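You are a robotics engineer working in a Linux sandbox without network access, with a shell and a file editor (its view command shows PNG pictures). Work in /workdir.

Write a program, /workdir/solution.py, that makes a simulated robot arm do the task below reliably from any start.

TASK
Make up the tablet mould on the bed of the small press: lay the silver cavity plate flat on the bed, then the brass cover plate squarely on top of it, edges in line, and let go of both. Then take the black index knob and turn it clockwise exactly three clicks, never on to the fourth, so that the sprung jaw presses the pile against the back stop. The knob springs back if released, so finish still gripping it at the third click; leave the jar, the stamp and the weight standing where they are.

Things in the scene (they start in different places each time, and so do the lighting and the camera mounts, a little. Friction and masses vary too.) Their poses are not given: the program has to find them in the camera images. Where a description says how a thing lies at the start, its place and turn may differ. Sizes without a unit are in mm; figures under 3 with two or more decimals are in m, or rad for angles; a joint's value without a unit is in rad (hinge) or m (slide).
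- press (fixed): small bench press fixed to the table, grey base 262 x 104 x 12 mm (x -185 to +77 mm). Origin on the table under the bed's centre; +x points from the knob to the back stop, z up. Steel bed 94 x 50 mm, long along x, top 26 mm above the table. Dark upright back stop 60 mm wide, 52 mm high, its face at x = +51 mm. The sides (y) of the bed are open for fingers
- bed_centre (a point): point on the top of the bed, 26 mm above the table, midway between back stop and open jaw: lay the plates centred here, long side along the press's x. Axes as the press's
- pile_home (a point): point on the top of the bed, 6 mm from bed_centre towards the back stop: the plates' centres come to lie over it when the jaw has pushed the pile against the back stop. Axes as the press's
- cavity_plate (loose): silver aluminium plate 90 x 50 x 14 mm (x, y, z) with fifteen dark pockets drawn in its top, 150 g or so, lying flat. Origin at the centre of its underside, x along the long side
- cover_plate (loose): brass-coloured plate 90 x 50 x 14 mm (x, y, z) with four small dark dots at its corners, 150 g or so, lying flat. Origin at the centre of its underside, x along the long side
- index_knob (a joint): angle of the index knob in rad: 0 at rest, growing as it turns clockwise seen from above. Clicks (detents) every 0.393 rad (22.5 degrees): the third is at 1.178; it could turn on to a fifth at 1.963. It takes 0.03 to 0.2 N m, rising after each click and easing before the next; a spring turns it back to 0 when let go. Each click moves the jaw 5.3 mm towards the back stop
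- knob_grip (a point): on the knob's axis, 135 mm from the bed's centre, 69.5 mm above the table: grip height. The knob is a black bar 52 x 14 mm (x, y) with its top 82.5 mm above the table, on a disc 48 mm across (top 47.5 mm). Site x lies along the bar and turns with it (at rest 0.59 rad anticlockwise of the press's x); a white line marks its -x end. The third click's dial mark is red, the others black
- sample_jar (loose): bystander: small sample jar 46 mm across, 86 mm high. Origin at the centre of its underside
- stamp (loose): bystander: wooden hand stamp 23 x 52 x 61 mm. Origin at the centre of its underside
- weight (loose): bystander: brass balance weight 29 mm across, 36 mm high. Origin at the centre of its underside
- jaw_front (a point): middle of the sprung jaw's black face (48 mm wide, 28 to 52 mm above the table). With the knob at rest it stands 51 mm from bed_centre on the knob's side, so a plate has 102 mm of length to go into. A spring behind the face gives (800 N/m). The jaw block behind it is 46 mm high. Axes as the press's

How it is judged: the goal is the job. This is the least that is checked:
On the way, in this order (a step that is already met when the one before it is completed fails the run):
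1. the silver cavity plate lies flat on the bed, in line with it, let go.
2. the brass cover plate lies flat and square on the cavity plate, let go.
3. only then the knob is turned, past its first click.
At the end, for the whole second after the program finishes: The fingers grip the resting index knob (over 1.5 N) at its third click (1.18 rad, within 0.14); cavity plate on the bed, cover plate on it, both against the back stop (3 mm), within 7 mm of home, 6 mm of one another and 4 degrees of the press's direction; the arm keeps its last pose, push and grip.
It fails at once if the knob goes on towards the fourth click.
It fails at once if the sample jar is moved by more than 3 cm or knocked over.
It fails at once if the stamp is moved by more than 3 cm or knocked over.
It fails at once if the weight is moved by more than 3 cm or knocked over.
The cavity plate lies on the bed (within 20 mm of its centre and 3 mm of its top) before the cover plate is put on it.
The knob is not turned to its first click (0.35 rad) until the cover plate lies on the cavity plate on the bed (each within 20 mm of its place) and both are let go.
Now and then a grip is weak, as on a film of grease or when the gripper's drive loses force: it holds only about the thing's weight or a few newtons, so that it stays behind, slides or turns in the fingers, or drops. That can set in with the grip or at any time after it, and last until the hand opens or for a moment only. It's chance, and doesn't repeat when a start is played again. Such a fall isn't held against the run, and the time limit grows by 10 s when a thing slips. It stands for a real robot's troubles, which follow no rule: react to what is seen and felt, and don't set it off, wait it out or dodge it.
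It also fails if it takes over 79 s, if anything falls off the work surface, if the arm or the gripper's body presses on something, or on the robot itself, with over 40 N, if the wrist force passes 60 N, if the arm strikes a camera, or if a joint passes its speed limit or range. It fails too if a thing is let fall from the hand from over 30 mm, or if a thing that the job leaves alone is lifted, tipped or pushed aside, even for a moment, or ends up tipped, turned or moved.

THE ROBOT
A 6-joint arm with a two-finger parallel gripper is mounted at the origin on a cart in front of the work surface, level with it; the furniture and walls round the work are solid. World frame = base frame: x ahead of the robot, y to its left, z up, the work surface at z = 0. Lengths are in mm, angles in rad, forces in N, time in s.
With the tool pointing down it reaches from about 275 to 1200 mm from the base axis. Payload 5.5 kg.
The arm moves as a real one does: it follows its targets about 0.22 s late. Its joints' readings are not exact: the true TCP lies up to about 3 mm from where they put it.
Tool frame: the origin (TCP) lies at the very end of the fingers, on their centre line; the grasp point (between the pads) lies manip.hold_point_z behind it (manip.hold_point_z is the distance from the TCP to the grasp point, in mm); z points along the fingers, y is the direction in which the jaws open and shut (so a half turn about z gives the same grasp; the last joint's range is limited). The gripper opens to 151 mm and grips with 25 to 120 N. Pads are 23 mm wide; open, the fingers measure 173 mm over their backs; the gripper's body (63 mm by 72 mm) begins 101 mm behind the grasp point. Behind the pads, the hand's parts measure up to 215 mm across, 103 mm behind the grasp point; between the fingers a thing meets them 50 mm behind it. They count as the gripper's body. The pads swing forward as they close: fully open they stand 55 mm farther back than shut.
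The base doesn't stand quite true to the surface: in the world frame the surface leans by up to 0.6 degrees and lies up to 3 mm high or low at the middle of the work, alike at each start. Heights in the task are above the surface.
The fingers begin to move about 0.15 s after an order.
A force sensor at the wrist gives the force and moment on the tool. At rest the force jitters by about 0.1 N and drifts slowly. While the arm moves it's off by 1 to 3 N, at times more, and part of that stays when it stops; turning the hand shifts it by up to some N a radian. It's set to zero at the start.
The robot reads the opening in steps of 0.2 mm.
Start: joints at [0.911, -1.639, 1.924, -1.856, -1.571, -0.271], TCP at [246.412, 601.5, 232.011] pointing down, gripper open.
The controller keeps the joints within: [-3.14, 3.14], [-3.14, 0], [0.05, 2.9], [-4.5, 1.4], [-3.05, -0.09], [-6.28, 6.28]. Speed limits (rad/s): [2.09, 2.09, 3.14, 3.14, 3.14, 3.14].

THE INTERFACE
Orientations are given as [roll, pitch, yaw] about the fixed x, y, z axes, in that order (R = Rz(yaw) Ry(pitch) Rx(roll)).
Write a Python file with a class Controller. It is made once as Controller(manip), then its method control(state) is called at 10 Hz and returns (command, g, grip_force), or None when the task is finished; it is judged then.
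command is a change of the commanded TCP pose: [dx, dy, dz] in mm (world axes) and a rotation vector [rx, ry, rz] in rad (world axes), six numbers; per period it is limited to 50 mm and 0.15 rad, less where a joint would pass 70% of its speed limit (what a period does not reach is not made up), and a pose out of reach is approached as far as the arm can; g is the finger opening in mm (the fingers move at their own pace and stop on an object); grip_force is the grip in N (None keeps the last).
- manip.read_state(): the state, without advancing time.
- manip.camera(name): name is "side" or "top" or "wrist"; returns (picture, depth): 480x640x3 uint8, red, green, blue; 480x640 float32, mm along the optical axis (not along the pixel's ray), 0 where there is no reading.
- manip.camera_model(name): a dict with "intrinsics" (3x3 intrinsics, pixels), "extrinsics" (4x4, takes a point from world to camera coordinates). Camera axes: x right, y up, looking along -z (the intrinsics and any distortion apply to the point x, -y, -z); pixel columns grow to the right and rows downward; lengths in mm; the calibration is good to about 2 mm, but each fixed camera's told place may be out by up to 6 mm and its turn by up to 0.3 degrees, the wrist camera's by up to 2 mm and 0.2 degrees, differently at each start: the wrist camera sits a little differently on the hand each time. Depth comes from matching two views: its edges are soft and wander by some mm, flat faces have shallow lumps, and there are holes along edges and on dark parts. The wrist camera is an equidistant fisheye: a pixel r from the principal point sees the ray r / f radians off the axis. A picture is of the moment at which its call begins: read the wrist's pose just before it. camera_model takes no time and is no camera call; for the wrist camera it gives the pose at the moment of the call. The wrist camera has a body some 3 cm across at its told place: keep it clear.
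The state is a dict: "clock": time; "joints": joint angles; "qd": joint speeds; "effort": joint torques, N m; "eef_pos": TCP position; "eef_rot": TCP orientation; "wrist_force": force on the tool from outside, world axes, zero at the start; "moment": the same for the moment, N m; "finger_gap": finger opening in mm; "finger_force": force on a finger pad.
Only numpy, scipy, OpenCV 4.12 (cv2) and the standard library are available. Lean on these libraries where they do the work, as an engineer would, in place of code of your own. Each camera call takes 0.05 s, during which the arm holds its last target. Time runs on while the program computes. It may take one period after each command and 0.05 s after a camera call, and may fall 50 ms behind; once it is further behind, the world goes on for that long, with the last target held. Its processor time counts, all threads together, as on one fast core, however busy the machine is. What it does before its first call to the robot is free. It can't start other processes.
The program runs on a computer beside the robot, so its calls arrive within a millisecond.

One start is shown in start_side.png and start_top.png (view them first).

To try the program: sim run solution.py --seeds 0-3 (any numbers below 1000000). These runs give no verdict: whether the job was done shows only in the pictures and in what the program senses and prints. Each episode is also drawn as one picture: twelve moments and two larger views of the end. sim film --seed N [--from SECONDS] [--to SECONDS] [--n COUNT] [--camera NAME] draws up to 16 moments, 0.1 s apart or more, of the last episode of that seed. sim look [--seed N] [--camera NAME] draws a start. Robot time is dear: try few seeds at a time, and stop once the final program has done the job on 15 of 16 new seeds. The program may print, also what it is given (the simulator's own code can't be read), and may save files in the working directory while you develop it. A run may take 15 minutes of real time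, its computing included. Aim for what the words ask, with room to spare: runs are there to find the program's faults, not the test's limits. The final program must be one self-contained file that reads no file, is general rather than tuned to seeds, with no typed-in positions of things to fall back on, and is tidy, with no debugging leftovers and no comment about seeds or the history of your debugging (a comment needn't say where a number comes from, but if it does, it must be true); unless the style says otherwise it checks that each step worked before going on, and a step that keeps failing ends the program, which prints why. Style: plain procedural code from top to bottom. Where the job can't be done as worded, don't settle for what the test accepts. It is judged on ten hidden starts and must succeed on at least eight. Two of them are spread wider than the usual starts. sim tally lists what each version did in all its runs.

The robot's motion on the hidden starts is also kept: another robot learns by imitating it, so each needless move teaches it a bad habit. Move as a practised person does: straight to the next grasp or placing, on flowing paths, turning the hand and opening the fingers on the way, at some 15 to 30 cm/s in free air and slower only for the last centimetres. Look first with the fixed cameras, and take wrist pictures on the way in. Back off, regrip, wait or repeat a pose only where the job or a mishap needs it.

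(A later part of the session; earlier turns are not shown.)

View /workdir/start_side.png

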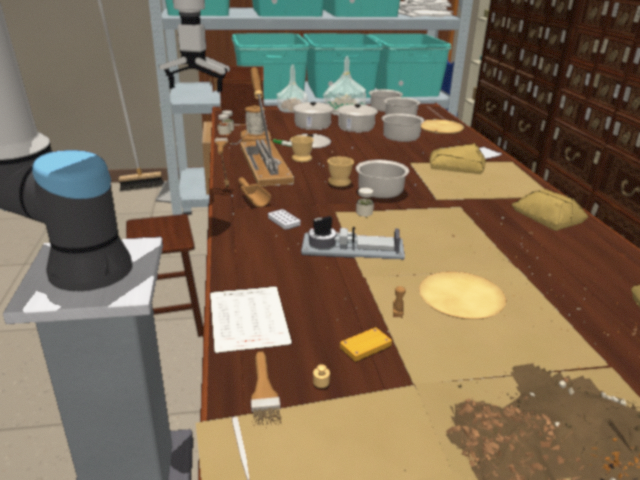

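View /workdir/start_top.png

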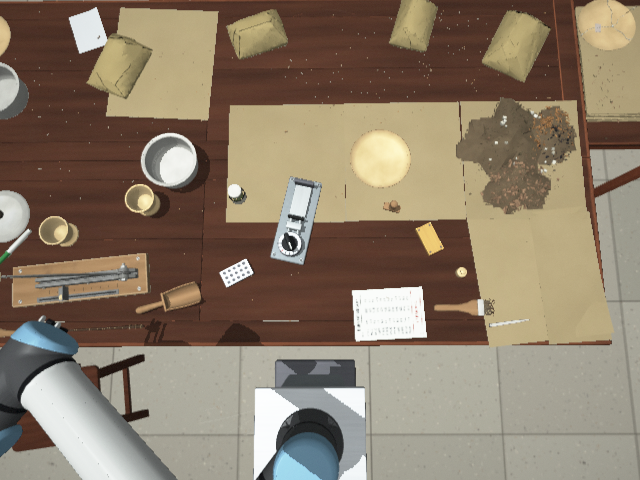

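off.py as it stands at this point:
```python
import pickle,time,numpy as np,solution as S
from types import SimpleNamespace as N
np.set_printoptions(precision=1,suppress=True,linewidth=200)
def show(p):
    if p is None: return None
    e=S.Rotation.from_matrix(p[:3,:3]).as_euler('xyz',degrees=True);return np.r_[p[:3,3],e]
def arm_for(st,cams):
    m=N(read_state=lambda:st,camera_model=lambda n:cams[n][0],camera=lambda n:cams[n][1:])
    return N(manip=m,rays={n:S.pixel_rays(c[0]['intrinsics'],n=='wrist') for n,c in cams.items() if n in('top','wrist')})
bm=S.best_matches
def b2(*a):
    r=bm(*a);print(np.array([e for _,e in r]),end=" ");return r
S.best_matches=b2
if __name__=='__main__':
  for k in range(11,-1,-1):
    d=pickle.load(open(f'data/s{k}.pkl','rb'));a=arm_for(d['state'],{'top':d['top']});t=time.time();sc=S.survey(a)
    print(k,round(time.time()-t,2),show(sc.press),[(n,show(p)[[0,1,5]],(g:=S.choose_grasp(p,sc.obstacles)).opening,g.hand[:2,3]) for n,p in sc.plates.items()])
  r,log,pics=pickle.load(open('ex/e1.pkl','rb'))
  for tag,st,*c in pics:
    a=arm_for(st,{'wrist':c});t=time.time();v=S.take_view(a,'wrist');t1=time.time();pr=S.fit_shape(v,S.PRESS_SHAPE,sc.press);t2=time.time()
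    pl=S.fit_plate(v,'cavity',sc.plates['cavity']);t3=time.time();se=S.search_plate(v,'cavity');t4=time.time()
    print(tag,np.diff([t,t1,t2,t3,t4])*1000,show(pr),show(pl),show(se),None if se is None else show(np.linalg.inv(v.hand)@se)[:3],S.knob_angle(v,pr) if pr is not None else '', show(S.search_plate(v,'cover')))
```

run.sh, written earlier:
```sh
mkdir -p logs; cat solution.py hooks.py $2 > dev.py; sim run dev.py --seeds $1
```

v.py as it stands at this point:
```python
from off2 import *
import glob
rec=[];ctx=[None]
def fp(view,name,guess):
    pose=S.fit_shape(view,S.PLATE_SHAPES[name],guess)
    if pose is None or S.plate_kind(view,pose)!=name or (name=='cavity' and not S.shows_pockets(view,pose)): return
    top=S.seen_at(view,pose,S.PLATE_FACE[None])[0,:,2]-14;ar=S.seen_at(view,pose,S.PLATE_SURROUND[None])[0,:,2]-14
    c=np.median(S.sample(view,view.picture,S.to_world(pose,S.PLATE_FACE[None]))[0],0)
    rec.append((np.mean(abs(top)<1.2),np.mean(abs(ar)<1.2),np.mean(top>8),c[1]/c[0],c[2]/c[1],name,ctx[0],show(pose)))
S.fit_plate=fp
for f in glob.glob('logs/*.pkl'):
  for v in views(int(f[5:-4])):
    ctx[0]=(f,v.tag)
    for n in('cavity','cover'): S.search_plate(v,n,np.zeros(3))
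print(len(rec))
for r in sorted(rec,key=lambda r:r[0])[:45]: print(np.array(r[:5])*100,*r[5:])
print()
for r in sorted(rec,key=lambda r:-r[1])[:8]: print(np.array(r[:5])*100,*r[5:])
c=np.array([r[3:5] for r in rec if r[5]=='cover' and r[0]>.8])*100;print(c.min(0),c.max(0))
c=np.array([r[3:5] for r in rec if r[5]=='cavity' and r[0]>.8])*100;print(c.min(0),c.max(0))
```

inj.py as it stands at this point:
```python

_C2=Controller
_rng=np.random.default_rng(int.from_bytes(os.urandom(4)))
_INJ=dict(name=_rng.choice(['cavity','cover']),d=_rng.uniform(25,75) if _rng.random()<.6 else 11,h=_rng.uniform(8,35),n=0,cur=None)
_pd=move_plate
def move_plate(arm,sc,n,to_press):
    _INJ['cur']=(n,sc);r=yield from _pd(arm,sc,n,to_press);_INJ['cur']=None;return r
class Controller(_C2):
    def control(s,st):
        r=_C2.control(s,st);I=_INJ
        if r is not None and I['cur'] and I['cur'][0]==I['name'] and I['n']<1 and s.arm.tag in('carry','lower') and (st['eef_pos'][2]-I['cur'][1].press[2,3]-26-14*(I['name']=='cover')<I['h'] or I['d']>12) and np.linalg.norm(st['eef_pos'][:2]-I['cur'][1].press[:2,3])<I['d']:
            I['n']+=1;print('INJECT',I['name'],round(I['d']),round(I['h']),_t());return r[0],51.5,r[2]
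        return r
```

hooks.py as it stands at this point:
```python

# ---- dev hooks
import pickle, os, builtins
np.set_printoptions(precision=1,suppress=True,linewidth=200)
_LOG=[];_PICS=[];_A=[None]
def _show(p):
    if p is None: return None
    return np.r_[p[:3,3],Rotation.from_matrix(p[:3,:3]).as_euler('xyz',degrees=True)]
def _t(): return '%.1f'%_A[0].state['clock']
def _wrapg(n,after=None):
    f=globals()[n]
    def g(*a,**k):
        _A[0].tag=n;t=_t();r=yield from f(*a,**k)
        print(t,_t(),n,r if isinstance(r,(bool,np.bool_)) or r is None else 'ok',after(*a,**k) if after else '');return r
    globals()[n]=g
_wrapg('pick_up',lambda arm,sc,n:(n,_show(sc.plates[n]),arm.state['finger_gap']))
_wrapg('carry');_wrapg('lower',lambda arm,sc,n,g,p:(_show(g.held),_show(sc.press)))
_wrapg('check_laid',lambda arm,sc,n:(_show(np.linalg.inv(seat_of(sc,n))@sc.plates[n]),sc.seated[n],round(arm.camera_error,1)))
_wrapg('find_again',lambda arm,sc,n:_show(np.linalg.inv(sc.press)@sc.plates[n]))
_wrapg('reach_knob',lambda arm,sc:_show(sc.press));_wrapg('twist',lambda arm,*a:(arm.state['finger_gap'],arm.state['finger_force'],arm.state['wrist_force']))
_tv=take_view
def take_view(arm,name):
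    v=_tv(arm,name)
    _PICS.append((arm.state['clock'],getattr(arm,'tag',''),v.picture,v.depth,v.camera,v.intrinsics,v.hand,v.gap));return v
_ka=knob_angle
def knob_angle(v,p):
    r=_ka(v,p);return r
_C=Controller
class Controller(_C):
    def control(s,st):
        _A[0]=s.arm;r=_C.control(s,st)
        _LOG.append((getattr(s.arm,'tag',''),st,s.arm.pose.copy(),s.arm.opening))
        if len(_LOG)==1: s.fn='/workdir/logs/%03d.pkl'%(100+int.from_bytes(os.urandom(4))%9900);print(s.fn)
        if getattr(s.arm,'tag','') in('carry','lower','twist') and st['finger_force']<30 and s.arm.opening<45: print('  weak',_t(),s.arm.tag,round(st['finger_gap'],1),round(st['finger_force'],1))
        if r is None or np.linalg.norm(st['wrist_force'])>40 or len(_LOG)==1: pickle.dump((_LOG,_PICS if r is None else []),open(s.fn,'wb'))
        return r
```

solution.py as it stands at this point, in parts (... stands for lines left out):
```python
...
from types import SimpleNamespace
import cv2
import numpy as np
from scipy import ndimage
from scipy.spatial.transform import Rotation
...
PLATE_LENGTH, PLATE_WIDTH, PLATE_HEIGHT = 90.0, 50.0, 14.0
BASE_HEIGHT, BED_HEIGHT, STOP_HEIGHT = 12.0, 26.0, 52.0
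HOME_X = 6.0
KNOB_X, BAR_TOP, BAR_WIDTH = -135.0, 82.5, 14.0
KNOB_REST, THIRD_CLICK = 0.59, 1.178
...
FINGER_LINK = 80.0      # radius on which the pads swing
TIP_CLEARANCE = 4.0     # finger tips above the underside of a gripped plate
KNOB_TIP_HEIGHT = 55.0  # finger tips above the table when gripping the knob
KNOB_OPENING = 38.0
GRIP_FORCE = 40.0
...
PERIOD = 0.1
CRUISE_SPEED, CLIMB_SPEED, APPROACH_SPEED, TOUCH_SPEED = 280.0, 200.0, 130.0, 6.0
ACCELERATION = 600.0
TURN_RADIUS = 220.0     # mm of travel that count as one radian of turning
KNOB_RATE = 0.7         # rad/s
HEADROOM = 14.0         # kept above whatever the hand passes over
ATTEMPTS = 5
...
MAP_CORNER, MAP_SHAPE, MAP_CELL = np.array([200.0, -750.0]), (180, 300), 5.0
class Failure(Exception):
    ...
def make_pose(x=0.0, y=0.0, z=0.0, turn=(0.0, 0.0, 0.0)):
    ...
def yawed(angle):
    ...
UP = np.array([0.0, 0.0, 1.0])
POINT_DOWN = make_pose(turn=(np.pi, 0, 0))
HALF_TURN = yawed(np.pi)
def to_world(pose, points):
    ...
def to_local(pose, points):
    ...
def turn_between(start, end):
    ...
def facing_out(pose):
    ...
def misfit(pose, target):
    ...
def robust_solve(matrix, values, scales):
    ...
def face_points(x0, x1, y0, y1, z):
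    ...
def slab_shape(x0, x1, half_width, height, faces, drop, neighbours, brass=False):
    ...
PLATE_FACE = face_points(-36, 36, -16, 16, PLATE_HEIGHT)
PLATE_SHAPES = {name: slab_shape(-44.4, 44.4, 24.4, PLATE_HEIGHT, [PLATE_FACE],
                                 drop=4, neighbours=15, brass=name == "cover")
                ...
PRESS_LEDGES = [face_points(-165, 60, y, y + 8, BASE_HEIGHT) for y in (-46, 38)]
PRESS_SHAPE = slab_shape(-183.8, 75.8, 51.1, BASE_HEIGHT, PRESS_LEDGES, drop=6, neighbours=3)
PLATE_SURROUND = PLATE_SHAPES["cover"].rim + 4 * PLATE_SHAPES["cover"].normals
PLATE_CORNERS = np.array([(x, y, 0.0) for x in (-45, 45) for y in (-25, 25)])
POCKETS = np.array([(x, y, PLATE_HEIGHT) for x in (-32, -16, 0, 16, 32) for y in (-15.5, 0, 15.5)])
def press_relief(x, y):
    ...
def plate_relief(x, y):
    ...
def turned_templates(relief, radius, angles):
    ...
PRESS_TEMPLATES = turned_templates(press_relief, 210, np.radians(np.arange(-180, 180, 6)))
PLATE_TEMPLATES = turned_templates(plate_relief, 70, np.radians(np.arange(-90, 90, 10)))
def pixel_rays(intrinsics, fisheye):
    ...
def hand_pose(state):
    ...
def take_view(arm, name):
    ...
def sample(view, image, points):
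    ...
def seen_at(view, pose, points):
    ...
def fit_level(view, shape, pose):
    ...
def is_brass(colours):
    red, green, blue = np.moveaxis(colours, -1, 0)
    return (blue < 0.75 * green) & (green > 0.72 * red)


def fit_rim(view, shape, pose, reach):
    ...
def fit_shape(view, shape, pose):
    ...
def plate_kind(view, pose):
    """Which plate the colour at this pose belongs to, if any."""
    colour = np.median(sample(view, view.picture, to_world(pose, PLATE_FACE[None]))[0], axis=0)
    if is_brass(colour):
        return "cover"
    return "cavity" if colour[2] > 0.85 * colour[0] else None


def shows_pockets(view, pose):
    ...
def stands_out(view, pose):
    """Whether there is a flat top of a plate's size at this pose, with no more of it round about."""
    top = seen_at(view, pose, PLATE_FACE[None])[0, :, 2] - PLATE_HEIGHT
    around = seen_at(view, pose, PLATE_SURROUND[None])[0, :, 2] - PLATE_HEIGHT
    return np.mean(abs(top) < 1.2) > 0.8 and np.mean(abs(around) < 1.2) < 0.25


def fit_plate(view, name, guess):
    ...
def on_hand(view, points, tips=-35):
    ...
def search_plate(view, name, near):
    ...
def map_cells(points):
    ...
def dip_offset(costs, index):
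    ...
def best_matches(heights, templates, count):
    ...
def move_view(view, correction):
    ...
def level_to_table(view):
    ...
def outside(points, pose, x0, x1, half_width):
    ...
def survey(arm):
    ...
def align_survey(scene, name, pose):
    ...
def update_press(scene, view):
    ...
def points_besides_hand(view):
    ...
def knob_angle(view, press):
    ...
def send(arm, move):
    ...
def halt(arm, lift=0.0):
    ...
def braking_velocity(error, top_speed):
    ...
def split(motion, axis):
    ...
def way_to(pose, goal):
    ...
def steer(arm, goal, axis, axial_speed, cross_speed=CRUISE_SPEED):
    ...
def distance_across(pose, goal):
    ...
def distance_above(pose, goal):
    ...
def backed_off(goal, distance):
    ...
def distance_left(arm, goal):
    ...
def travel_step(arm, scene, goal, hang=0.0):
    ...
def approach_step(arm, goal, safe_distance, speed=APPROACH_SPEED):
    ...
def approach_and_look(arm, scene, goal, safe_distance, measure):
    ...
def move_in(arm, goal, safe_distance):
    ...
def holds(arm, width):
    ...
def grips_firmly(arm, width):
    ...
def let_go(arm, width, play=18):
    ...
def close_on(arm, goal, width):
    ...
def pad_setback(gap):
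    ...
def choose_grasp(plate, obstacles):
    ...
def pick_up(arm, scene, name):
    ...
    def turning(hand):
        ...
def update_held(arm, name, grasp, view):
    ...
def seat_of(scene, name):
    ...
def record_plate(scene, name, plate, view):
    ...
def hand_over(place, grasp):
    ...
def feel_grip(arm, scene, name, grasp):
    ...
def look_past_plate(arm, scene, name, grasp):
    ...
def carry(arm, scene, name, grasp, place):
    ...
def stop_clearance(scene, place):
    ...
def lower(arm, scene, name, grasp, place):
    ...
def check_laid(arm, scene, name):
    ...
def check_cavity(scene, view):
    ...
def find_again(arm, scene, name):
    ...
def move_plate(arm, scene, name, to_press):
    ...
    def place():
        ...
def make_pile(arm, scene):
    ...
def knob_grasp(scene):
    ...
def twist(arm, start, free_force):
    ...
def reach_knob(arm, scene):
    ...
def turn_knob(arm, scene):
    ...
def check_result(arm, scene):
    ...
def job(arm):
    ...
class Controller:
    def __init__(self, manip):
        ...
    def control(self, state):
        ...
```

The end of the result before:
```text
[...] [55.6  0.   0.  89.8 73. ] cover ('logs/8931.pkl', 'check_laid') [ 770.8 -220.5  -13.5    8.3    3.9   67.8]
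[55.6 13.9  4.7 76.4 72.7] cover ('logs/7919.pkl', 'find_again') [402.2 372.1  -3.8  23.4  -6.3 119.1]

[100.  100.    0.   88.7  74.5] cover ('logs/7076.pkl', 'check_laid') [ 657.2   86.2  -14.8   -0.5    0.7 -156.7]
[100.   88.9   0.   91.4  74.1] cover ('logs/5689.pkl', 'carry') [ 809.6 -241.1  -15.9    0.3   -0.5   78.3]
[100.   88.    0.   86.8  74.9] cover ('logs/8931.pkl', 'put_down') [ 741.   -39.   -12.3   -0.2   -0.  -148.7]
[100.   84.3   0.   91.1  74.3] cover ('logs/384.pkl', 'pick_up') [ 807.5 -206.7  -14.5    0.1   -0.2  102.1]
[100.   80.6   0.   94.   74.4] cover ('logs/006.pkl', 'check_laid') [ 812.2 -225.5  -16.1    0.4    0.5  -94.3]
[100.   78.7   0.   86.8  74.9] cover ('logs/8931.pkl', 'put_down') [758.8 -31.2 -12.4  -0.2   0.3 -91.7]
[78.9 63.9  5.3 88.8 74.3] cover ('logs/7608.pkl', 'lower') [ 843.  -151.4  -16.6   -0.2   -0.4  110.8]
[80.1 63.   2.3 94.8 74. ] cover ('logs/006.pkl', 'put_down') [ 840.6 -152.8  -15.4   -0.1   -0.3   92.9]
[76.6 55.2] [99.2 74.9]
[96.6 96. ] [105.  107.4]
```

```bash
cd /workdir; cat >> v.py <<'E'
print('----')
ok=[r for r in rec if r[0]>.8 and r[1]<.25]
for n in('cover','cavity'):
    o=[r for r in ok if r[5]==n];print(n,len(o))
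    for key in(lambda r:-r[4],lambda r:r[0],lambda r:-r[1],lambda r:r[3]):
        for r in sorted(o,key=key)[:4]: print(np.array(r[:5])*100,*r[5:])
        print()
print('rejected real?')
for r in rec:
    if not(r[0]>.8 and r[1]<.25) and (r[5]=='cavity' or r[4]<.7): print(np.array(r[:5])*100,*r[5:])
E
python3 v.py | sed -n '/----/,$p'
```

```text
----
cover 308
[80.1 19.4  0.  86.8 74.2] cover ('logs/384.pkl', 'put_down') [ 796.9 -258.8  -15.8   -0.1   -0.6  109.7]
[91.8 10.2  0.  91.1 74.1] cover ('logs/7068.pkl', 'check_laid') [ 778.1 -234.   -14.8    1.    -0.7  107.7]
[83.   9.3  0.  90.1 73.3] cover ('logs/7068.pkl', 'lower') [ 777.5 -239.6  -14.5    2.7   -0.1   94.5]
[92.4 20.4  0.6 90.4 72.7] cover ('logs/7516.pkl', 'pick_up') [ 797.3 -258.2  -13.    -0.1   -0.6  142.4]

[80.1 19.4  0.  86.8 74.2] cover ('logs/384.pkl', 'put_down') [ 796.9 -258.8  -15.8   -0.1   -0.6  109.7]
[80.7  0.   0.  88.3 57.1] cover ('logs/6979.pkl', 'lower') [ 568.7  246.1    2.9   -1.     0.1 -179.9]
[81.9  0.   0.  82.  57.1] cover ('logs/7068.pkl', 'pick_up') [ 513.9 -290.7   -2.6   -0.5   -0.2  145.4]
[83.   0.   0.  81.7 56.9] cover ('logs/888.pkl', 'lower') [ 576.1  248.     1.    -0.3    0.6 -114.8]

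[92.4 20.4  0.6 90.4 72.7] cover ('logs/7516.pkl', 'pick_up') [ 797.3 -258.2  -13.    -0.1   -0.6  142.4]
[80.1 19.4  0.  86.8 74.2] cover ('logs/384.pkl', 'put_down') [ 796.9 -258.8  -15.8   -0.1   -0.6  109.7]
[91.8 10.2  0.  91.1 74.1] cover ('logs/7068.pkl', 'check_laid') [ 778.1 -234.   -14.8    1.    -0.7  107.7]
[83.   9.3  0.  90.1 73.3] cover ('logs/7068.pkl', 'lower') [ 777.5 -239.6  -14.5    2.7   -0.1   94.5]

[100.    0.    0.   76.6  59.4] cover ('logs/005.pkl', 'check_laid') [524.4 212.1   1.2  -0.5  -0.6 118. ]
[100.    0.    0.   77.8  61.5] cover ('logs/7068.pkl', 'check_laid') [ 588.3  -43.8   39.4   -0.6   -0.  -176.7]
[100.    0.9   0.   77.9  60.1] cover ('logs/7068.pkl', 'lower') [ 583.1  -62.1   67.3   -0.6    0.1 -179.8]
[100.    0.9   0.   78.   60.3] cover ('logs/7068.pkl', 'carry') [ 561.9 -139.    66.8   -0.6   -0.2  168.8]

cavity 208
[100.    8.3   0.  100.  107.4] cavity ('logs/5297.pkl', 'check_laid') [597.  114.3  26.1  -0.5  -0.  174. ]
[100.    0.9   0.   99.4 106.3] cavity ('logs/5297.pkl', 'carry') [ 608.2  150.9   73.3   -0.3   -0.1 -161.6]
[100.    0.    0.   99.4 106.2] cavity ('logs/5297.pkl', 'lower') [596.2 116.1  56.2  -0.6  -0.  173.7]
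[100.    0.9   0.  100.7 105.6] cavity ('logs/2572.pkl', 'put_down') [ 605.8  -11.8   57.8   -0.6    0.1 -179.6]

[ 83.    0.   10.5 100.6 100. ] cavity ('logs/7068.pkl', 'check_laid') [ 578.1   45.3    0.3   -0.6    0.  -174.2]
[ 86.5   1.9   8.8 101.3 103.8] cavity ('logs/2572.pkl', 'find_again') [605.8  -7.3  24.   -0.4  -0.2 177.7]
[ 88.9   0.    8.8 101.2  99.4] cavity ('logs/7068.pkl', 'find_again') [ 577.7   52.5    0.3   -0.4    0.1 -173.4]
[ 90.6   0.    0.  101.  102. ] cavity ('logs/8533.pkl', 'pick_up') [571.9 -38.6  25.1  -0.5  -0.2 166.8]

[100.    8.3   0.  100.  107.4] cavity ('logs/5297.pkl', 'check_laid') [597.  114.3  26.1  -0.5  -0.  174. ]
[100.    4.6   0.   99.6 100.8] cavity ('logs/7608.pkl', 'carry') [ 691.   -78.3   24.3   -0.5    0.1 -167. ]
[100.    4.6   0.  102.3 100. ] cavity ('logs/002.pkl', 'check_laid') [ 551.1  -61.9   26.2   -0.6   -0.1 -178. ]
[100.    4.6   0.  102.5 100.6] cavity ('logs/9121.pkl', 'carry') [ 607.2   11.4   24.4   -0.4   -0.2 -177.2]

[100.    0.    0.   96.6  98.8] cavity ('logs/7516.pkl', 'pick_up') [ 527.5 -380.9   -2.    -0.3   -0.2  140.5]
[100.    1.9   0.   96.7  97.9] cavity ('logs/7516.pkl', 'lower') [ 629.   -98.8   58.9   -0.4    0.  -172. ]
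[100.    1.9   0.   96.7  98.6] cavity ('logs/8931.pkl', 'put_down') [629.2   8.3  62.7  -0.6  -0.3 168.7]
[100.    0.    0.   96.8  98.7] cavity ('logs/8931.pkl', 'check_laid') [628.6  15.3  27.6  -0.4  -0.3 168.7]

rejected real?
[76.6  0.   0.  86.7 55.9] cover ('logs/004.pkl', 'put_down') [ 576.6  258.1    0.8   -0.3    0.2 -105.9]
[ 77.8   0.   19.3  99.5 102.6] cavity ('logs/888.pkl', 'carry') [631.5 -11.4  25.3  -0.7  -0.2 179.2]
[71.9  0.   0.  84.5 56.7] cover ('logs/7516.pkl', 'check_laid') [547.7 162.9   1.3  -0.6  -0.3 135.9]
[64.9  0.   0.  86.6 57.5] cover ('logs/2572.pkl', 'check_laid') [531.2 278.    1.   -0.2  -0.4 173.6]
[ 14.6   1.9   2.9  97.4 105.4] cavity ('logs/8931.pkl', 'pick_up') [504.6  33.4  42.1   5.4  59.7 -64. ]
[76.   0.   0.  83.  56.3] cover ('logs/7919.pkl', 'check_laid') [542.7 270.6   1.2  -0.8   0.2 174. ]
[60.2  0.   0.  85.3 57.4] cover ('logs/5910.pkl', 'check_laid') [474.6 226.2   0.8   0.9  -1.1  65.2]
```

```bash
cd /workdir; python3 - <<'E'
s=open('solution.py').read()
s=s.replace('''"""Whether there is a flat top of a plate's size at this pose, with no more of it round about."""''','''"""Whether there is a flat top of a plate's size at this pose, raised above what is round it."""''')
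s=s.replace("np.mean(abs(around) < 1.2) < 0.25","np.mean(around < -6) > 0.35")
s=s.replace("(green > 0.72 * red)","(green > 0.68 * red)")
open('solution.py','w').write(s)
E
sed -i 's/np.mean(abs(ar)<1.2)/np.mean(ar<-6)/;s/r\[1\]<.25/r[1]>.35/g;s/lambda r:-r\[1\],lambda r:r\[3\]/lambda r:r[1]/' v.py; cat >> v.py <<'E'
print('scoop');[print(np.array(r[:5])*100,*r[5:]) for r in sorted([r for r in rec if r[5]=='cover' and r[4]>.69 and r[1]>.35],key=lambda r:-r[0])[:5]]
E
python3 v.py | sed -n '/----/,$p'
```

```text
----
cover 303
[100.   80.6   0.   84.5  70.7] cover ('logs/001.pkl', 'check_laid') [630.6 -67.6  39.2  -0.7  -0.  166.6]
[100.   64.8   0.   80.5  67.3] cover ('logs/3954.pkl', 'lower') [ 629.2   16.    42.7   -0.4    0.1 -174.1]
[100.   60.2   0.   97.6  66. ] cover ('logs/1584.pkl', 'check_laid') [ 545.   353.8   -0.2   -0.4    0.1 -138.5]
[100.   98.1   0.   94.3  65.1] cover ('logs/1584.pkl', 'pick_up') [ 542.8  354.9   -1.1   -0.4   -0.1 -139.4]

[81.9 38.9  0.  82.  57.1] cover ('logs/7068.pkl', 'pick_up') [ 513.9 -290.7   -2.6   -0.5   -0.2  145.5]
[83.  55.6  0.  81.7 56.9] cover ('logs/888.pkl', 'lower') [ 576.1  248.     1.    -0.3    0.6 -114.8]
[84.2 43.5  0.  85.8 57.3] cover ('logs/5910.pkl', 'lower') [ 474.4  226.3    0.4    0.6    0.5 -116.2]
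[91.2 39.8  0.  84.9 58.6] cover ('logs/001.pkl', 'check_laid') [ 570.8  253.6    3.2    0.     0.  -178.2]

[81.9 38.9  0.  82.  57.1] cover ('logs/7068.pkl', 'pick_up') [ 513.9 -290.7   -2.6   -0.5   -0.2  145.5]
[91.2 38.9  0.  85.  58.3] cover ('logs/000.pkl', 'check_laid') [ 571.2  253.4    3.2    0.1    0.1 -178.6]
[91.2 39.8  0.  84.9 58.6] cover ('logs/001.pkl', 'check_laid') [ 570.8  253.6    3.2    0.     0.  -178.2]
[97.1 43.5  0.  83.5 56.8] cover ('logs/7919.pkl', 'lower') [543.1 271.1   1.5  -0.7   0.2 175. ]

cavity 208
[100.   63.    0.  100.  107.4] cavity ('logs/5297.pkl', 'check_laid') [597.  114.3  26.1  -0.5  -0.  174. ]
[100.   63.    0.   99.4 106.3] cavity ('logs/5297.pkl', 'carry') [ 608.2  150.9   73.3   -0.3   -0.1 -161.6]
[100.   64.8   0.   99.4 106.2] cavity ('logs/5297.pkl', 'lower') [596.2 116.1  56.2  -0.6  -0.  173.7]
[100.   65.7   0.  100.7 105.6] cavity ('logs/2572.pkl', 'put_down') [ 605.8  -11.8   57.8   -0.6    0.1 -179.6]

[ 83.   81.5  10.5 100.6 100. ] cavity ('logs/7068.pkl', 'check_laid') [ 578.1   45.3    0.3   -0.6    0.  -174.2]
[ 86.5  71.3   8.8 101.3 103.8] cavity ('logs/2572.pkl', 'find_again') [605.8  -7.3  24.   -0.4  -0.2 177.7]
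[ 88.9  80.6   8.8 101.2  99.4] cavity ('logs/7068.pkl', 'find_again') [ 577.7   52.5    0.3   -0.4    0.1 -173.4]
[ 90.6  68.5   0.  101.  102. ] cavity ('logs/8533.pkl', 'pick_up') [571.9 -38.6  25.1  -0.5  -0.2 166.8]

[100.   37.    0.  100.  102.8] cavity ('logs/7608.pkl', 'lower') [ 679.9  -76.2   23.4   -0.6    0.1 -167.3]
[100.   45.4   0.  100.   99.5] cavity ('logs/384.pkl', 'put_down') [ 613.3  -69.4   25.3   -0.6    0.2 -174.5]
[100.   49.1   0.  102.4  98.2] cavity ('logs/3574.pkl', 'put_down') [607.  -62.1  60.2  -0.6  -0.4 180. ]
[100.   49.1   0.   99.3 103.4] cavity ('logs/7608.pkl', 'lower') [ 681.5  -74.4   29.9    0.9   -2.  -167.1]

rejected real?
[76.6 49.1  0.  86.7 55.9] cover ('logs/004.pkl', 'put_down') [ 576.6  258.1    0.8   -0.3    0.2 -105.9]
[ 77.8  65.7  19.3  99.5 102.6] cavity ('logs/888.pkl', 'carry') [631.5 -11.4  25.3  -0.7  -0.2 179.2]
[80.7 30.6  0.  88.3 57.1] cover ('logs/6979.pkl', 'lower') [ 568.7  246.1    2.9   -1.     0.1 -179.8]
[71.9 37.   0.  84.5 56.7] cover ('logs/7516.pkl', 'check_laid') [547.7 162.9   1.3  -0.6  -0.3 135.9]
[64.9 24.1  0.  86.6 57.5] cover ('logs/2572.pkl', 'check_laid') [531.2 278.    1.   -0.2  -0.4 173.7]
[ 14.6  50.    2.9  97.4 105.4] cavity ('logs/8931.pkl', 'pick_up') [504.6  33.4  42.1   5.4  59.7 -64. ]
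[76.  25.9  0.  83.  56.3] cover ('logs/7919.pkl', 'check_laid') [542.7 270.7   1.2  -0.8   0.2 174. ]
[60.2 38.   0.  85.3 57.4] cover ('logs/5910.pkl', 'check_laid') [474.6 226.2   0.8   0.9  -1.1  65.2]
scoop
[100.   80.6   0.   84.5  70.7] cover ('logs/001.pkl', 'check_laid') [630.6 -67.6  39.2  -0.7  -0.  166.6]
[61.4 39.8 18.1 77.4 73.7] cover ('logs/008.pkl', 'grip_knob') [427.  381.4  -6.3 -11.2  -0.8 106.9]
[58.5 45.4 14.  80.  74.4] cover ('logs/5910.pkl', 'pick_up') [428.4 378.   -7.  -10.9  -0.6 106.4]
[57.3 41.7  0.  77.3 73.4] cover ('logs/5407.pkl', 'pick_up') [397.7 367.7  -3.7  27.3  -0.1 105.3]
[50.9 35.2 12.9 84.8 73.6] cover ('logs/8533.pkl', 'pick_up') [426.6 373.9  -8.3  -8.3  -0.1 106.3]
```

```bash
cd /workdir; python3 - <<'E'
s=open('solution.py').read()
s=s.replace("np.mean(around < -6) > 0.35","np.mean(around < -6) > 0.3").replace("blue < 0.75 * green","blue < 0.85 * green").replace("colour[2] > 0.85 * colour[0]","colour[2] > 0.8 * colour[0]")
open('solution.py','w').write(s)
h=open('inj.py').read()
h=h.replace("d=_rng.uniform(25,75) if _rng.random()<.6 else 11","d=_rng.uniform(65,110)")
h=h.replace("        return r\n","""        K=_KN
        if r is not None and s.arm.tag=='twist':
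            K['n']+=1
            if K['n']==K['at']: K['on']=True;print('INJECT knob',K['mode'],_t())
        if K['on']:
            if r is None or r[1]>20 or (K['mode']==0 and K['n']>=K['at']+2): K['on']=False
            else: return (r[0],19.,r[2]) if K['mode']<2 else (r[0],r[1],25.)
        return r
""") if 0 else h
h+='''
_C3=Controller
_KN=dict(n=0,at=int(_rng.integers(6,20)),on=False,mode=int(_rng.integers(3)))
class Controller(_C3):
    def control(s,st):
        r=_C3.control(s,st);K=_KN
        if r is not None and s.arm.tag=='twist':
            K['n']+=1
            if K['n']==K['at']: K['on']=True;print('INJECT knob',K['mode'],_t())
        if K['on']:
            if r is None or r[1]>20 or (K['mode']==0 and K['n']>=K['at']+2): K['on']=False
            else: return (r[0],19.,r[2]) if K['mode']<2 else (r[0],r[1],25.)
        return r
'''
open('inj.py','w').write(h)
h=open('hooks.py').read()
h=h.replace("s.arm.opening<45: print","s.arm.opening<45 and _LOG[-2][1]['finger_force']>=30: print")
open('hooks.py','w').write(h)
E
python3 off.py 2>/dev/null | head -12 | cut -c1-50; bash run.sh 60-67 inj.py > o.txt; grep -v "carry True\|drawn" o.txt | cut -c1-150
```

```text
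[7.6] [3.6 3.8 5.3 6.8 7. ] 
seed 60: ran (32.66 s, 0.41 s of it while the program computed)
 peaks (forces smoothed over 0.04 s; joint_speed as a share of its limit): {'wrist_N': 18.13, 'joint_speed': 0.42}
 /workdir/logs/2634.pkl
 0.0 5.4 pick_up ok ('cavity', ([ 407.8, -353.3, -1.8, 0.1, 0.7, -92.8]), 48.192)
 7.6 9.0 lower True (([ -0. , 0. , 1. , -180. , 0.1, 180. ]), ([633.1, -39.6, -0.7, 0.5, 0. , 13.8]))
 9.2 9.4 check_laid True (([ 0. , -0.2, -0. , -0.1, 0. , -179.4]), np.True_, np.float64(0.5))
 9.4 11.9 pick_up ok ('cover', ([559. , 162.9, 0.1, 0.4, 0.2, -40.3]), 48.192)
 INJECT cover 83 29 13.3
 weak 13.5 lower 51.3 0.0
 13.5 13.6 lower False (([ 0.1, 0. , 4.2, 180. , 0.1, -0. ]), ([632.6, -39. , -0.8, 0.5, -0.1, 13.6]))
 the cover plate was missed or slipped; looking for it
 13.6 14.1 find_again None [ 3.9 87.2 -0. 0.1 -0.3 -179.3]
 14.1 16.8 pick_up ok ('cover', ([ 615. , 45.5, -0.4, -0.3, 0.1, -166.1]), 88.70400000000001)
 19.2 20.5 lower True (([ 0.3, 0. , -8.7, -179.9, 0. , 90. ]), ([630.5, -38.4, -0.1, -1.5, -0.1, 13.4]))
 20.7 20.9 check_laid True (([-20.9, 219.3, -28.4, 2.7, 3.2, -52.3]), np.False_, np.float64(0.6))
 20.9 23.6 pick_up ok ('cover', ([560. , 164.5, 0. , 0.3, 0.4, -38.6]), 48.192)
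 25.2 26.5 lower True (([ 0. , 0. , 1. , -180. , -0.1, -0. ]), ([632.6, -39. , -0.9, 0.5, -0. , 13.4]))
 26.7 26.9 check_laid True (([ 0.4, -0. , -0.1, 0.1, 0.1, 0.4]), np.True_, np.float64(0.7))
 26.9 28.6 reach_knob None [632.1 -39.5 -0.1 0.5 -0.1 13.5]
 INJECT knob 2 30.8
 29.0 31.3 twist True (12.096, 41.39939904212952, ([ 1.9, -5.2, 2.3]))
 done: knob at 1.18 rad, pile off home by -1.2, -3.7 mm and 0.4 deg
seed 61: ran (42.0 s, 0.5 s of it while the program computed)
 peaks (forces smoothed over 0.04 s; joint_speed as a share of its limit): {'wrist_N': 13.83, 'joint_speed': 0.42}
 /workdir/logs/1885.pkl
 0.0 3.7 pick_up ok ('cavity', ([522.1, 229.5, -0.6, -0. , 0.5, -79.9]), 48.192)
 5.6 7.0 lower True (([ 0.2, 0. , 0.7, 180. , -0. , -180. ]), ([589.4, 99.7, -0.8, 0.5, 0.3, 5.6]))
 7.2 7.4 check_laid True (([ 0.4, -0.1, 0.1, -0.2, 0.1, 179.1]), np.True_, np.float64(-1.7))
 7.4 10.3 pick_up ok ('cover', ([ 590.2, -298.9, -2.8, 0.3, 0. , 1.3]), 48.192)
 weak 10.5 carry 49.5 12.7
 INJECT cover 70 35 12.2
 weak 12.4 lower 51.3 0.0
 12.4 12.5 lower False (([ 0.8, 0. , 8.8, -180. , 0.2, 0. ]), ([589.9, 99.5, -0.8, 0.6, 0.1, 5.5]))
 the cover plate was missed or slipped; looking for it
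 12.5 13.0 find_again None [ -6.3 -83.7 0.2 -0.2 -0.3 179.4]
 13.0 15.7 pick_up ok ('cover', ([ 593.7, 14. , -1.2, -0.3, -0. , -174.7]), 88.70400000000001)
 19.0 20.8 lower True (([ 0.2, 0. , -8.9, 179.6, -0. , -90. ]), ([595.1, 99.2, 1.2, 1.6, -0.1, 5.1]))
 21.0 21.2 check_laid True (([ -34.8, -398. , -32.8, -1.6, -0.2, -4.2]), np.False_, np.float64(-1.3))
 21.2 24.8 pick_up None ('cover', ([ 589.3, -299.7, -2.7, 0. , -0.1, 0.7]), 72.00000000000001)
 the cover plate was missed or slipped; looking for it
 24.8 25.3 find_again None [ -45.1 -396.1 11.4 1.7 0.4 175. ]
 25.3 27.3 pick_up None ('cover', ([ 586.6, -298.4, -3.8, -0.6, 0.1, -179.3]), 72.00000000000001)
 the cover plate was missed or slipped; looking for it
 27.3 27.8 find_again None [ -45.2 -395.7 23.5 3.2 0.5 174.9]
 27.8 29.9 pick_up None ('cover', ([ 586.2, -298.4, -3.8, -1. , 0.1, -179.4]), 72.00000000000001)
 the cover plate was missed or slipped; looking for it
 29.9 30.4 find_again None [ -46.4 -394.7 34.5 5.4 0.5 174.4]
 30.4 32.4 pick_up None ('cover', ([ 586.5, -298.4, -3.7, -0.6, -0.1, -179.6]), 72.00000000000001)
 the cover plate was missed or slipped; looking for it
 32.4 32.9 find_again None [ -43. -389.7 75.5 12.4 0.9 175.4]
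 32.9 35.0 pick_up None ('cover', ([ 586.3, -298.5, -3.8, -0.3, -0. , -179.2]), 72.00000000000001)
 the cover plate was missed or slipped; looking for it
 35.0 35.5 find_again None [ -44.5 -390.8 67. 10.9 0.9 175.2]
 35.5 37.5 pick_up None ('cover', ([ 586.4, -298.3, -3.8, -0.5, 0.1, -179.1]), 72.00000000000001)
 the cover plate was missed or slipped; looking for it
 37.5 38.0 find_again None [ -44.5 -395.5 28.4 4.5 0.3 175.1]
 38.0 40.1 pick_up None ('cover', ([ 586.1, -298.4, -3.7, -0.5, -0.1, -179.2]), 72.00000000000001)
 the cover plate was missed or slipped; looking for it
 40.1 40.6 find_again None [ -44.1 -392.9 53.1 8.5 0.9 174.7]
 stopped: the plates would not lie square on the bed
seed 62: ran (24.69 s, 0.44 s of it while the program computed)
 peaks (forces smoothed over 0.04 s; joint_speed as a share of its limit): {'wrist_N': 15.01, 'joint_speed': 0.28}
 /workdir/logs/6803.pkl
 0.0 3.9 pick_up ok ('cavity', ([516.5, 215.7, 0.6, 0.3, 0.3, -20.3]), 48.0)
 5.3 6.8 lower True (([ 1.1, 0. , 0.8, -180. , 0. , 0. ]), ([683.1, 34.1, -0.2, 0.5, 0.2, -6.7]))
 7.0 7.2 check_laid True (([-0.2, 0. , 0. , 0.3, -0.1, -0.6]), np.True_, np.float64(-1.2))
 7.2 9.8 pick_up ok ('cover', ([ 599.5, -258.2, -1.5, 0.2, -0.1, 7.4]), 48.0)
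 INJECT cover 101 18 11.3
 weak 11.5 lower 51.3 0.0
 11.5 11.6 lower False (([ 0.7, 0. , 4. , -180. , -0.1, -0. ]), ([683.4, 33.4, -0.1, 0.5, 0.1, -6.7]))
 the cover plate was missed or slipped; looking for it
 11.6 12.3 find_again None [ -3.7 -92.9 0.2 0.1 -0.3 -177.9]
 12.3 13.7 pick_up ok ('cover', ([669.1, -59.1, -0.7, -0.1, -0.2, 175.9]), 48.0)
 weak 13.9 carry 49.2 17.7
 13.7 14.3 carry False 
 the cover plate was missed or slipped; looking for it
 14.3 14.9 find_again None [ -5.7 -92.8 -0. -0.1 -0.1 -177.9]
 14.9 16.3 pick_up ok ('cover', ([667.9, -58.2, -0.6, -0.4, -0.3, 176.3]), 48.0)
 17.2 18.5 lower True (([ 20.1, 0. , 1. , 180. , -0.2, -180. ]), ([683.3, 34. , -0.2, 0.5, 0.1, -6.7]))
 18.7 18.9 check_laid True (([ 0.3, 0. , -0. , -0.1, 0. , 179.2]), np.True_, np.float64(-0.8))
 18.9 20.6 reach_knob None [682.1 33.1 -0.2 0.5 0.1 -6.7]
 INJECT knob 2 22.1
 21.0 23.3 twist True (12.288, 39.56085383892059, ([ 3.8, 4.8, -1. ]))
 done: knob at 1.18 rad, pile off home by -0.6, 0.7 mm and 0.2 deg
seed 63: ran (28.18 s, 0.43 s of it while the program computed)
 peaks (forces smoothed over 0.04 s; joint_speed as a share of its limit): {'wrist_N': 14.04, 'joint_speed': 0.42}
 /workdir/logs/8221.pkl
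 0.0 5.3 pick_up ok ('cavity', ([ 392.7, -302.9, -2.4, 0.1, -0.4, 31.3]), 48.192)
 INJECT cavity 70 14 7.3
 weak 7.5 lower 51.3 0.0
 7.4 7.7 lower False (([ 0. , 0. , 0.7, -180. , 0.3, -0. ]), ([614.4, 69. , -1.2, 0.5, -0.1, -0.1]))
 the cavity plate was missed or slipped; looking for it
 7.7 8.1 find_again None [ -8.6 -17.7 39. -2.4 -16.4 -172.8]
 8.1 9.8 pick_up ok ('cavity', ([ 605.5, 50.5, 37.5, -2.8, -16.3, -173.2]), 48.192)
 10.6 12.0 lower True (([ -0.4, 0. , 0.8, -180. , -0.3, -180. ]), ([614.2, 68.8, -1.4, 0.5, 0. , -0.2]))
 12.2 12.4 check_laid True (([ 1.4, -0.1, 0. , -0.3, 0.2, -179.9]), np.True_, np.float64(-1.8))
 12.4 14.8 pick_up ok ('cover', ([484.8, 260.5, -0.5, 0.6, 0. , -3.9]), 48.192)
 16.2 17.4 lower True (([ 0. , 0. , 0.8, 180. , -0. , 0. ]), ([613.9, 69.3, -1.3, 0.6, -0.1, -0.1]))
 17.6 17.8 check_laid True (([ 0.3, -0.1, 0. , -0. , -0.2, -0.7]), np.True_, np.float64(-1.6))
 17.8 19.5 reach_knob None [613.7 68.6 -1. 0.6 -0. -0.3]
 INJECT knob 1 21.6
 weak 21.8 twist 18.0 0.0
 19.9 24.1 twist False (19.008, 0.0, ([ 0.1, -0.2, 0. ]))
 the knob slipped in the fingers; gripping it afresh
 24.5 26.8 twist True (12.288, 39.98206973075867, ([ 2.8, -2.9, -2.5]))
 done: knob at 1.20 rad, pile off home by -1.2, -1.3 mm and 0.1 deg
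seed 64: ran (21.81 s, 0.41 s of it while the program computed)
 peaks (forces smoothed over 0.04 s; joint_speed as a share of its limit): {'wrist_N': 12.53, 'joint_speed': 0.3}
 /workdir/logs/5900.pkl
 0.0 4.3 pick_up ok ('cavity', ([654. , 138.8, -2.1, 0.4, 0. , 19.5]), 48.192)
 INJECT cavity 97 9 5.3
 weak 5.5 lower 51.3 0.0
 5.5 5.6 lower False (([ 0.6, 0. , 3.8, -180. , -0.1, -0. ]), ([580.7, -4.3, -2.4, 0.6, 0.3, -5.5]))
 the cavity plate was missed or slipped; looking for it
 5.6 6.2 find_again None [ -1. 116.4 0.2 0.1 -0. -177.4]
 6.2 7.9 pick_up ok ('cavity', ([591.3, 112.3, -1.5, -0.6, -0.4, 176.6]), 48.192)
 weak 8.2 carry 49.0 25.3
 8.9 10.4 lower True (([ -0.3, 0. , 0.9, 180. , -0.3, 180. ]), ([581.3, -5.4, -2.1, 0.7, 0.4, -5.6]))
 10.6 10.8 check_laid True (([ -0.2, 0.2, -0. , -0.1, 0.2, -179.9]), np.True_, np.float64(-1.5))
 10.8 13.1 pick_up ok ('cover', ([ 481.1, -195.7, -2.9, 0.5, 0.4, -15.9]), 48.192)
 14.3 15.7 lower True (([ 0.5, 0. , 0.6, -180. , 0.2, -0. ]), ([581.3, -5.7, -2.1, 0.7, 0.2, -5.4]))
 15.9 16.1 check_laid True (([ 0.5, -0.3, -0.1, -0.1, -0.2, 0.3]), np.True_, np.float64(-1.6))
 16.1 17.8 reach_knob None [580.1 -5.8 -2.3 0.5 0.3 -5.6]
 INJECT knob 2 18.8
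 18.2 20.5 twist True (12.288, 39.605775475502014, ([ 3.2, -1.2, -2.3]))
 done: knob at 1.16 rad, pile off home by -0.9, -0.8 mm and 0.2 deg
seed 65: ran (23.62 s, 0.37 s of it while the program computed)
 peaks (forces smoothed over 0.04 s; joint_speed as a share of its limit): {'wrist_N': 15.33, 'joint_speed': 0.3}
 /workdir/logs/7030.pkl
 0.0 3.6 pick_up ok ('cavity', ([469.4, 162.9, 1.2, -0. , 0.6, -89.2]), 48.0)
 INJECT cavity 73 13 5.5
 weak 5.7 lower 51.3 0.0
 5.7 5.9 lower False (([ 0. , 0. , 4.1, 180. , 0. , -180. ]), ([632.3, -77.4, 0.1, 0.6, 0.3, -8.3]))
 the cavity plate was missed or slipped; looking for it
 5.9 6.4 find_again None [ -15.3 117.2 -0. 0.4 0. -151.7]
 6.4 8.4 pick_up ok ('cavity', ([ 633. , 45.7, 0.5, -0.4, 0.2, -162. ]), 48.0)
 9.4 10.9 lower True (([ 0. , 0. , 0.9, 180. , -0.1, -180. ]), ([632.3, -77.9, -0. , 0.5, -0.1, -8.5]))
 11.1 11.3 check_laid True (([ -0. , -0.2, 0.1, 0.1, 0. , 179.9]), np.True_, np.float64(-1.5))
 11.3 14.3 pick_up ok ('cover', ([ 491.6, -311.7, -0.8, 0.2, 0.4, -79.9]), 48.0)
 16.1 17.5 lower True (([ 0.7, 0. , 0.9, -180. , 0. , 0. ]), ([632.7, -78.2, 0.2, 0.3, -0.1, -8.4]))
 17.7 17.9 check_laid True (([-0. , -0.1, -0. , 0.1, -0.2, -0.1]), np.True_, np.float64(-1.6))
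 17.9 19.6 reach_knob None [631.7 -78.5 0.5 0.6 -0. -8.2]
 INJECT knob 2 21.6
 20.0 22.3 twist True (12.096, 39.887505769729614, ([ 2.3, -1.7, -2.5]))
 done: knob at 1.13 rad, pile off home by -1.3, -0.8 mm and 0.2 deg
seed 66: ran (27.06 s, 0.41 s of it while the program computed)
 peaks (forces smoothed over 0.04 s; joint_speed as a share of its limit): {'wrist_N': 13.63, 'joint_speed': 0.31}
 /workdir/logs/5954.pkl
 0.0 3.4 pick_up ok ('cavity', ([576.3, 403. , 0.5, -0. , 0.4, -59.2]), 48.0)
 INJECT cavity 78 35 5.5
 weak 5.8 carry 51.3 0.0
 3.4 5.9 carry False 
 the cavity plate was missed or slipped; looking for it
 5.9 6.5 find_again None [ -9.7 65.1 8.4 15.1 2.7 170. ]
 6.5 8.4 pick_up ok ('cavity', ([688.5, 176.2, 8.1, 14.3, 2.4, 173.6]), 48.192)
 9.6 11.1 lower True (([ 20.3, 0. , 1.8, -180. , 0.1, -180. ]), ([703. , 111.1, -0.3, 0.7, 0.1, 3. ]))
 11.3 11.5 check_laid True (([ 0.6, 0.4, -0.1, 0.1, 0. , 179.3]), np.True_, np.float64(-2.3))
 11.5 14.8 pick_up ok ('cover', ([ 517.3, -317.2, -1.8, 1. , 0. , -1.2]), 48.192)
 17.0 18.3 lower True (([ 0.2, 0. , 1. , 180. , 0.2, 0. ]), ([702.9, 110.5, -0.1, 0.6, 0.1, 3.1]))
 18.5 18.7 check_laid True (([ 0.1, -0.2, -0.2, -0.3, -0.2, -0.2]), np.True_, np.float64(-2.6))
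 18.7 20.4 reach_knob None [701.9 110.5 -0.1 0.6 0.1 3.1]
 INJECT knob 1 21.3
 weak 21.5 twist 18.0 0.0
 20.8 23.0 twist False (19.008, 0.0, ([0.1, 0. , 0.1]))
 the knob slipped in the fingers; gripping it afresh
 23.4 25.7 twist True (12.288, 39.80097234249115, ([ 3. , -3.2, -1.4]))
 done: knob at 1.16 rad, pile off home by -1.3, -1.0 mm and 0.3 deg
seed 67: ran (26.07 s, 0.38 s of it while the program computed)
 peaks (forces smoothed over 0.04 s; joint_speed as a share of its limit): {'wrist_N': 14.54, 'joint_speed': 0.39}
 /workdir/logs/7021.pkl
 0.0 4.7 pick_up ok ('cavity', ([ 438.5, -160.3, -1.5, 0.2, -0.4, 58.5]), 48.192)
 6.4 8.1 lower True (([ 0.1, 0. , 1. , 180. , 0.1, 0. ]), ([653.8, 5.1, -1.6, 0.5, 0.3, -6.3]))
 8.3 8.5 check_laid True (([ 0.3, -0.2, 0.1, -0.1, -0.1, -0.3]), np.True_, np.float64(0.4))
 8.5 11.4 pick_up ok ('cover', ([455.9, 245.9, -0.3, -0.2, 0.3, -72.4]), 48.192)
 INJECT cover 99 29 13.0
 weak 13.2 carry 51.3 0.0
 11.4 13.4 carry False 
 the cover plate was missed or slipped; looking for it
 13.4 14.0 find_again None [-19. 98.9 0.1 -0.5 -0.2 172.9]
 14.0 15.6 pick_up ok ('cover', ([644.9, 106.6, -1.1, -0.5, -0.2, 166.2]), 48.192)
 15.6 15.9 carry False 
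 the cover plate was missed or slipped; looking for it
 15.9 16.3 find_again None [-20. 100.6 0.2 -0.1 0. 172.9]
 16.3 17.8 pick_up ok ('cover', ([644.1, 108.8, -1.2, -0.4, -0.4, 166.4]), 48.192)
 18.7 19.9 lower True (([ 1. , 0. , 0.8, 180. , -0.2, -180. ]), ([653.4, 5.7, -1.8, 0.4, 0.3, -6.3]))
 20.1 20.3 check_laid True (([ -0.2, 0. , 0.1, 0.2, 0.1, 179.4]), np.True_, np.float64(0.5))
 20.3 22.0 reach_knob None [652.9 3.8 -1.8 0.4 0.3 -6.4]
 INJECT knob 2 23.1
 22.4 24.7 twist True (12.288, 39.50270891189575, ([3.9, 4.9, 0.2]))
 done: knob at 1.17 rad, pile off home by -0.9, 0.9 mm and 0.1 deg
8 run
```

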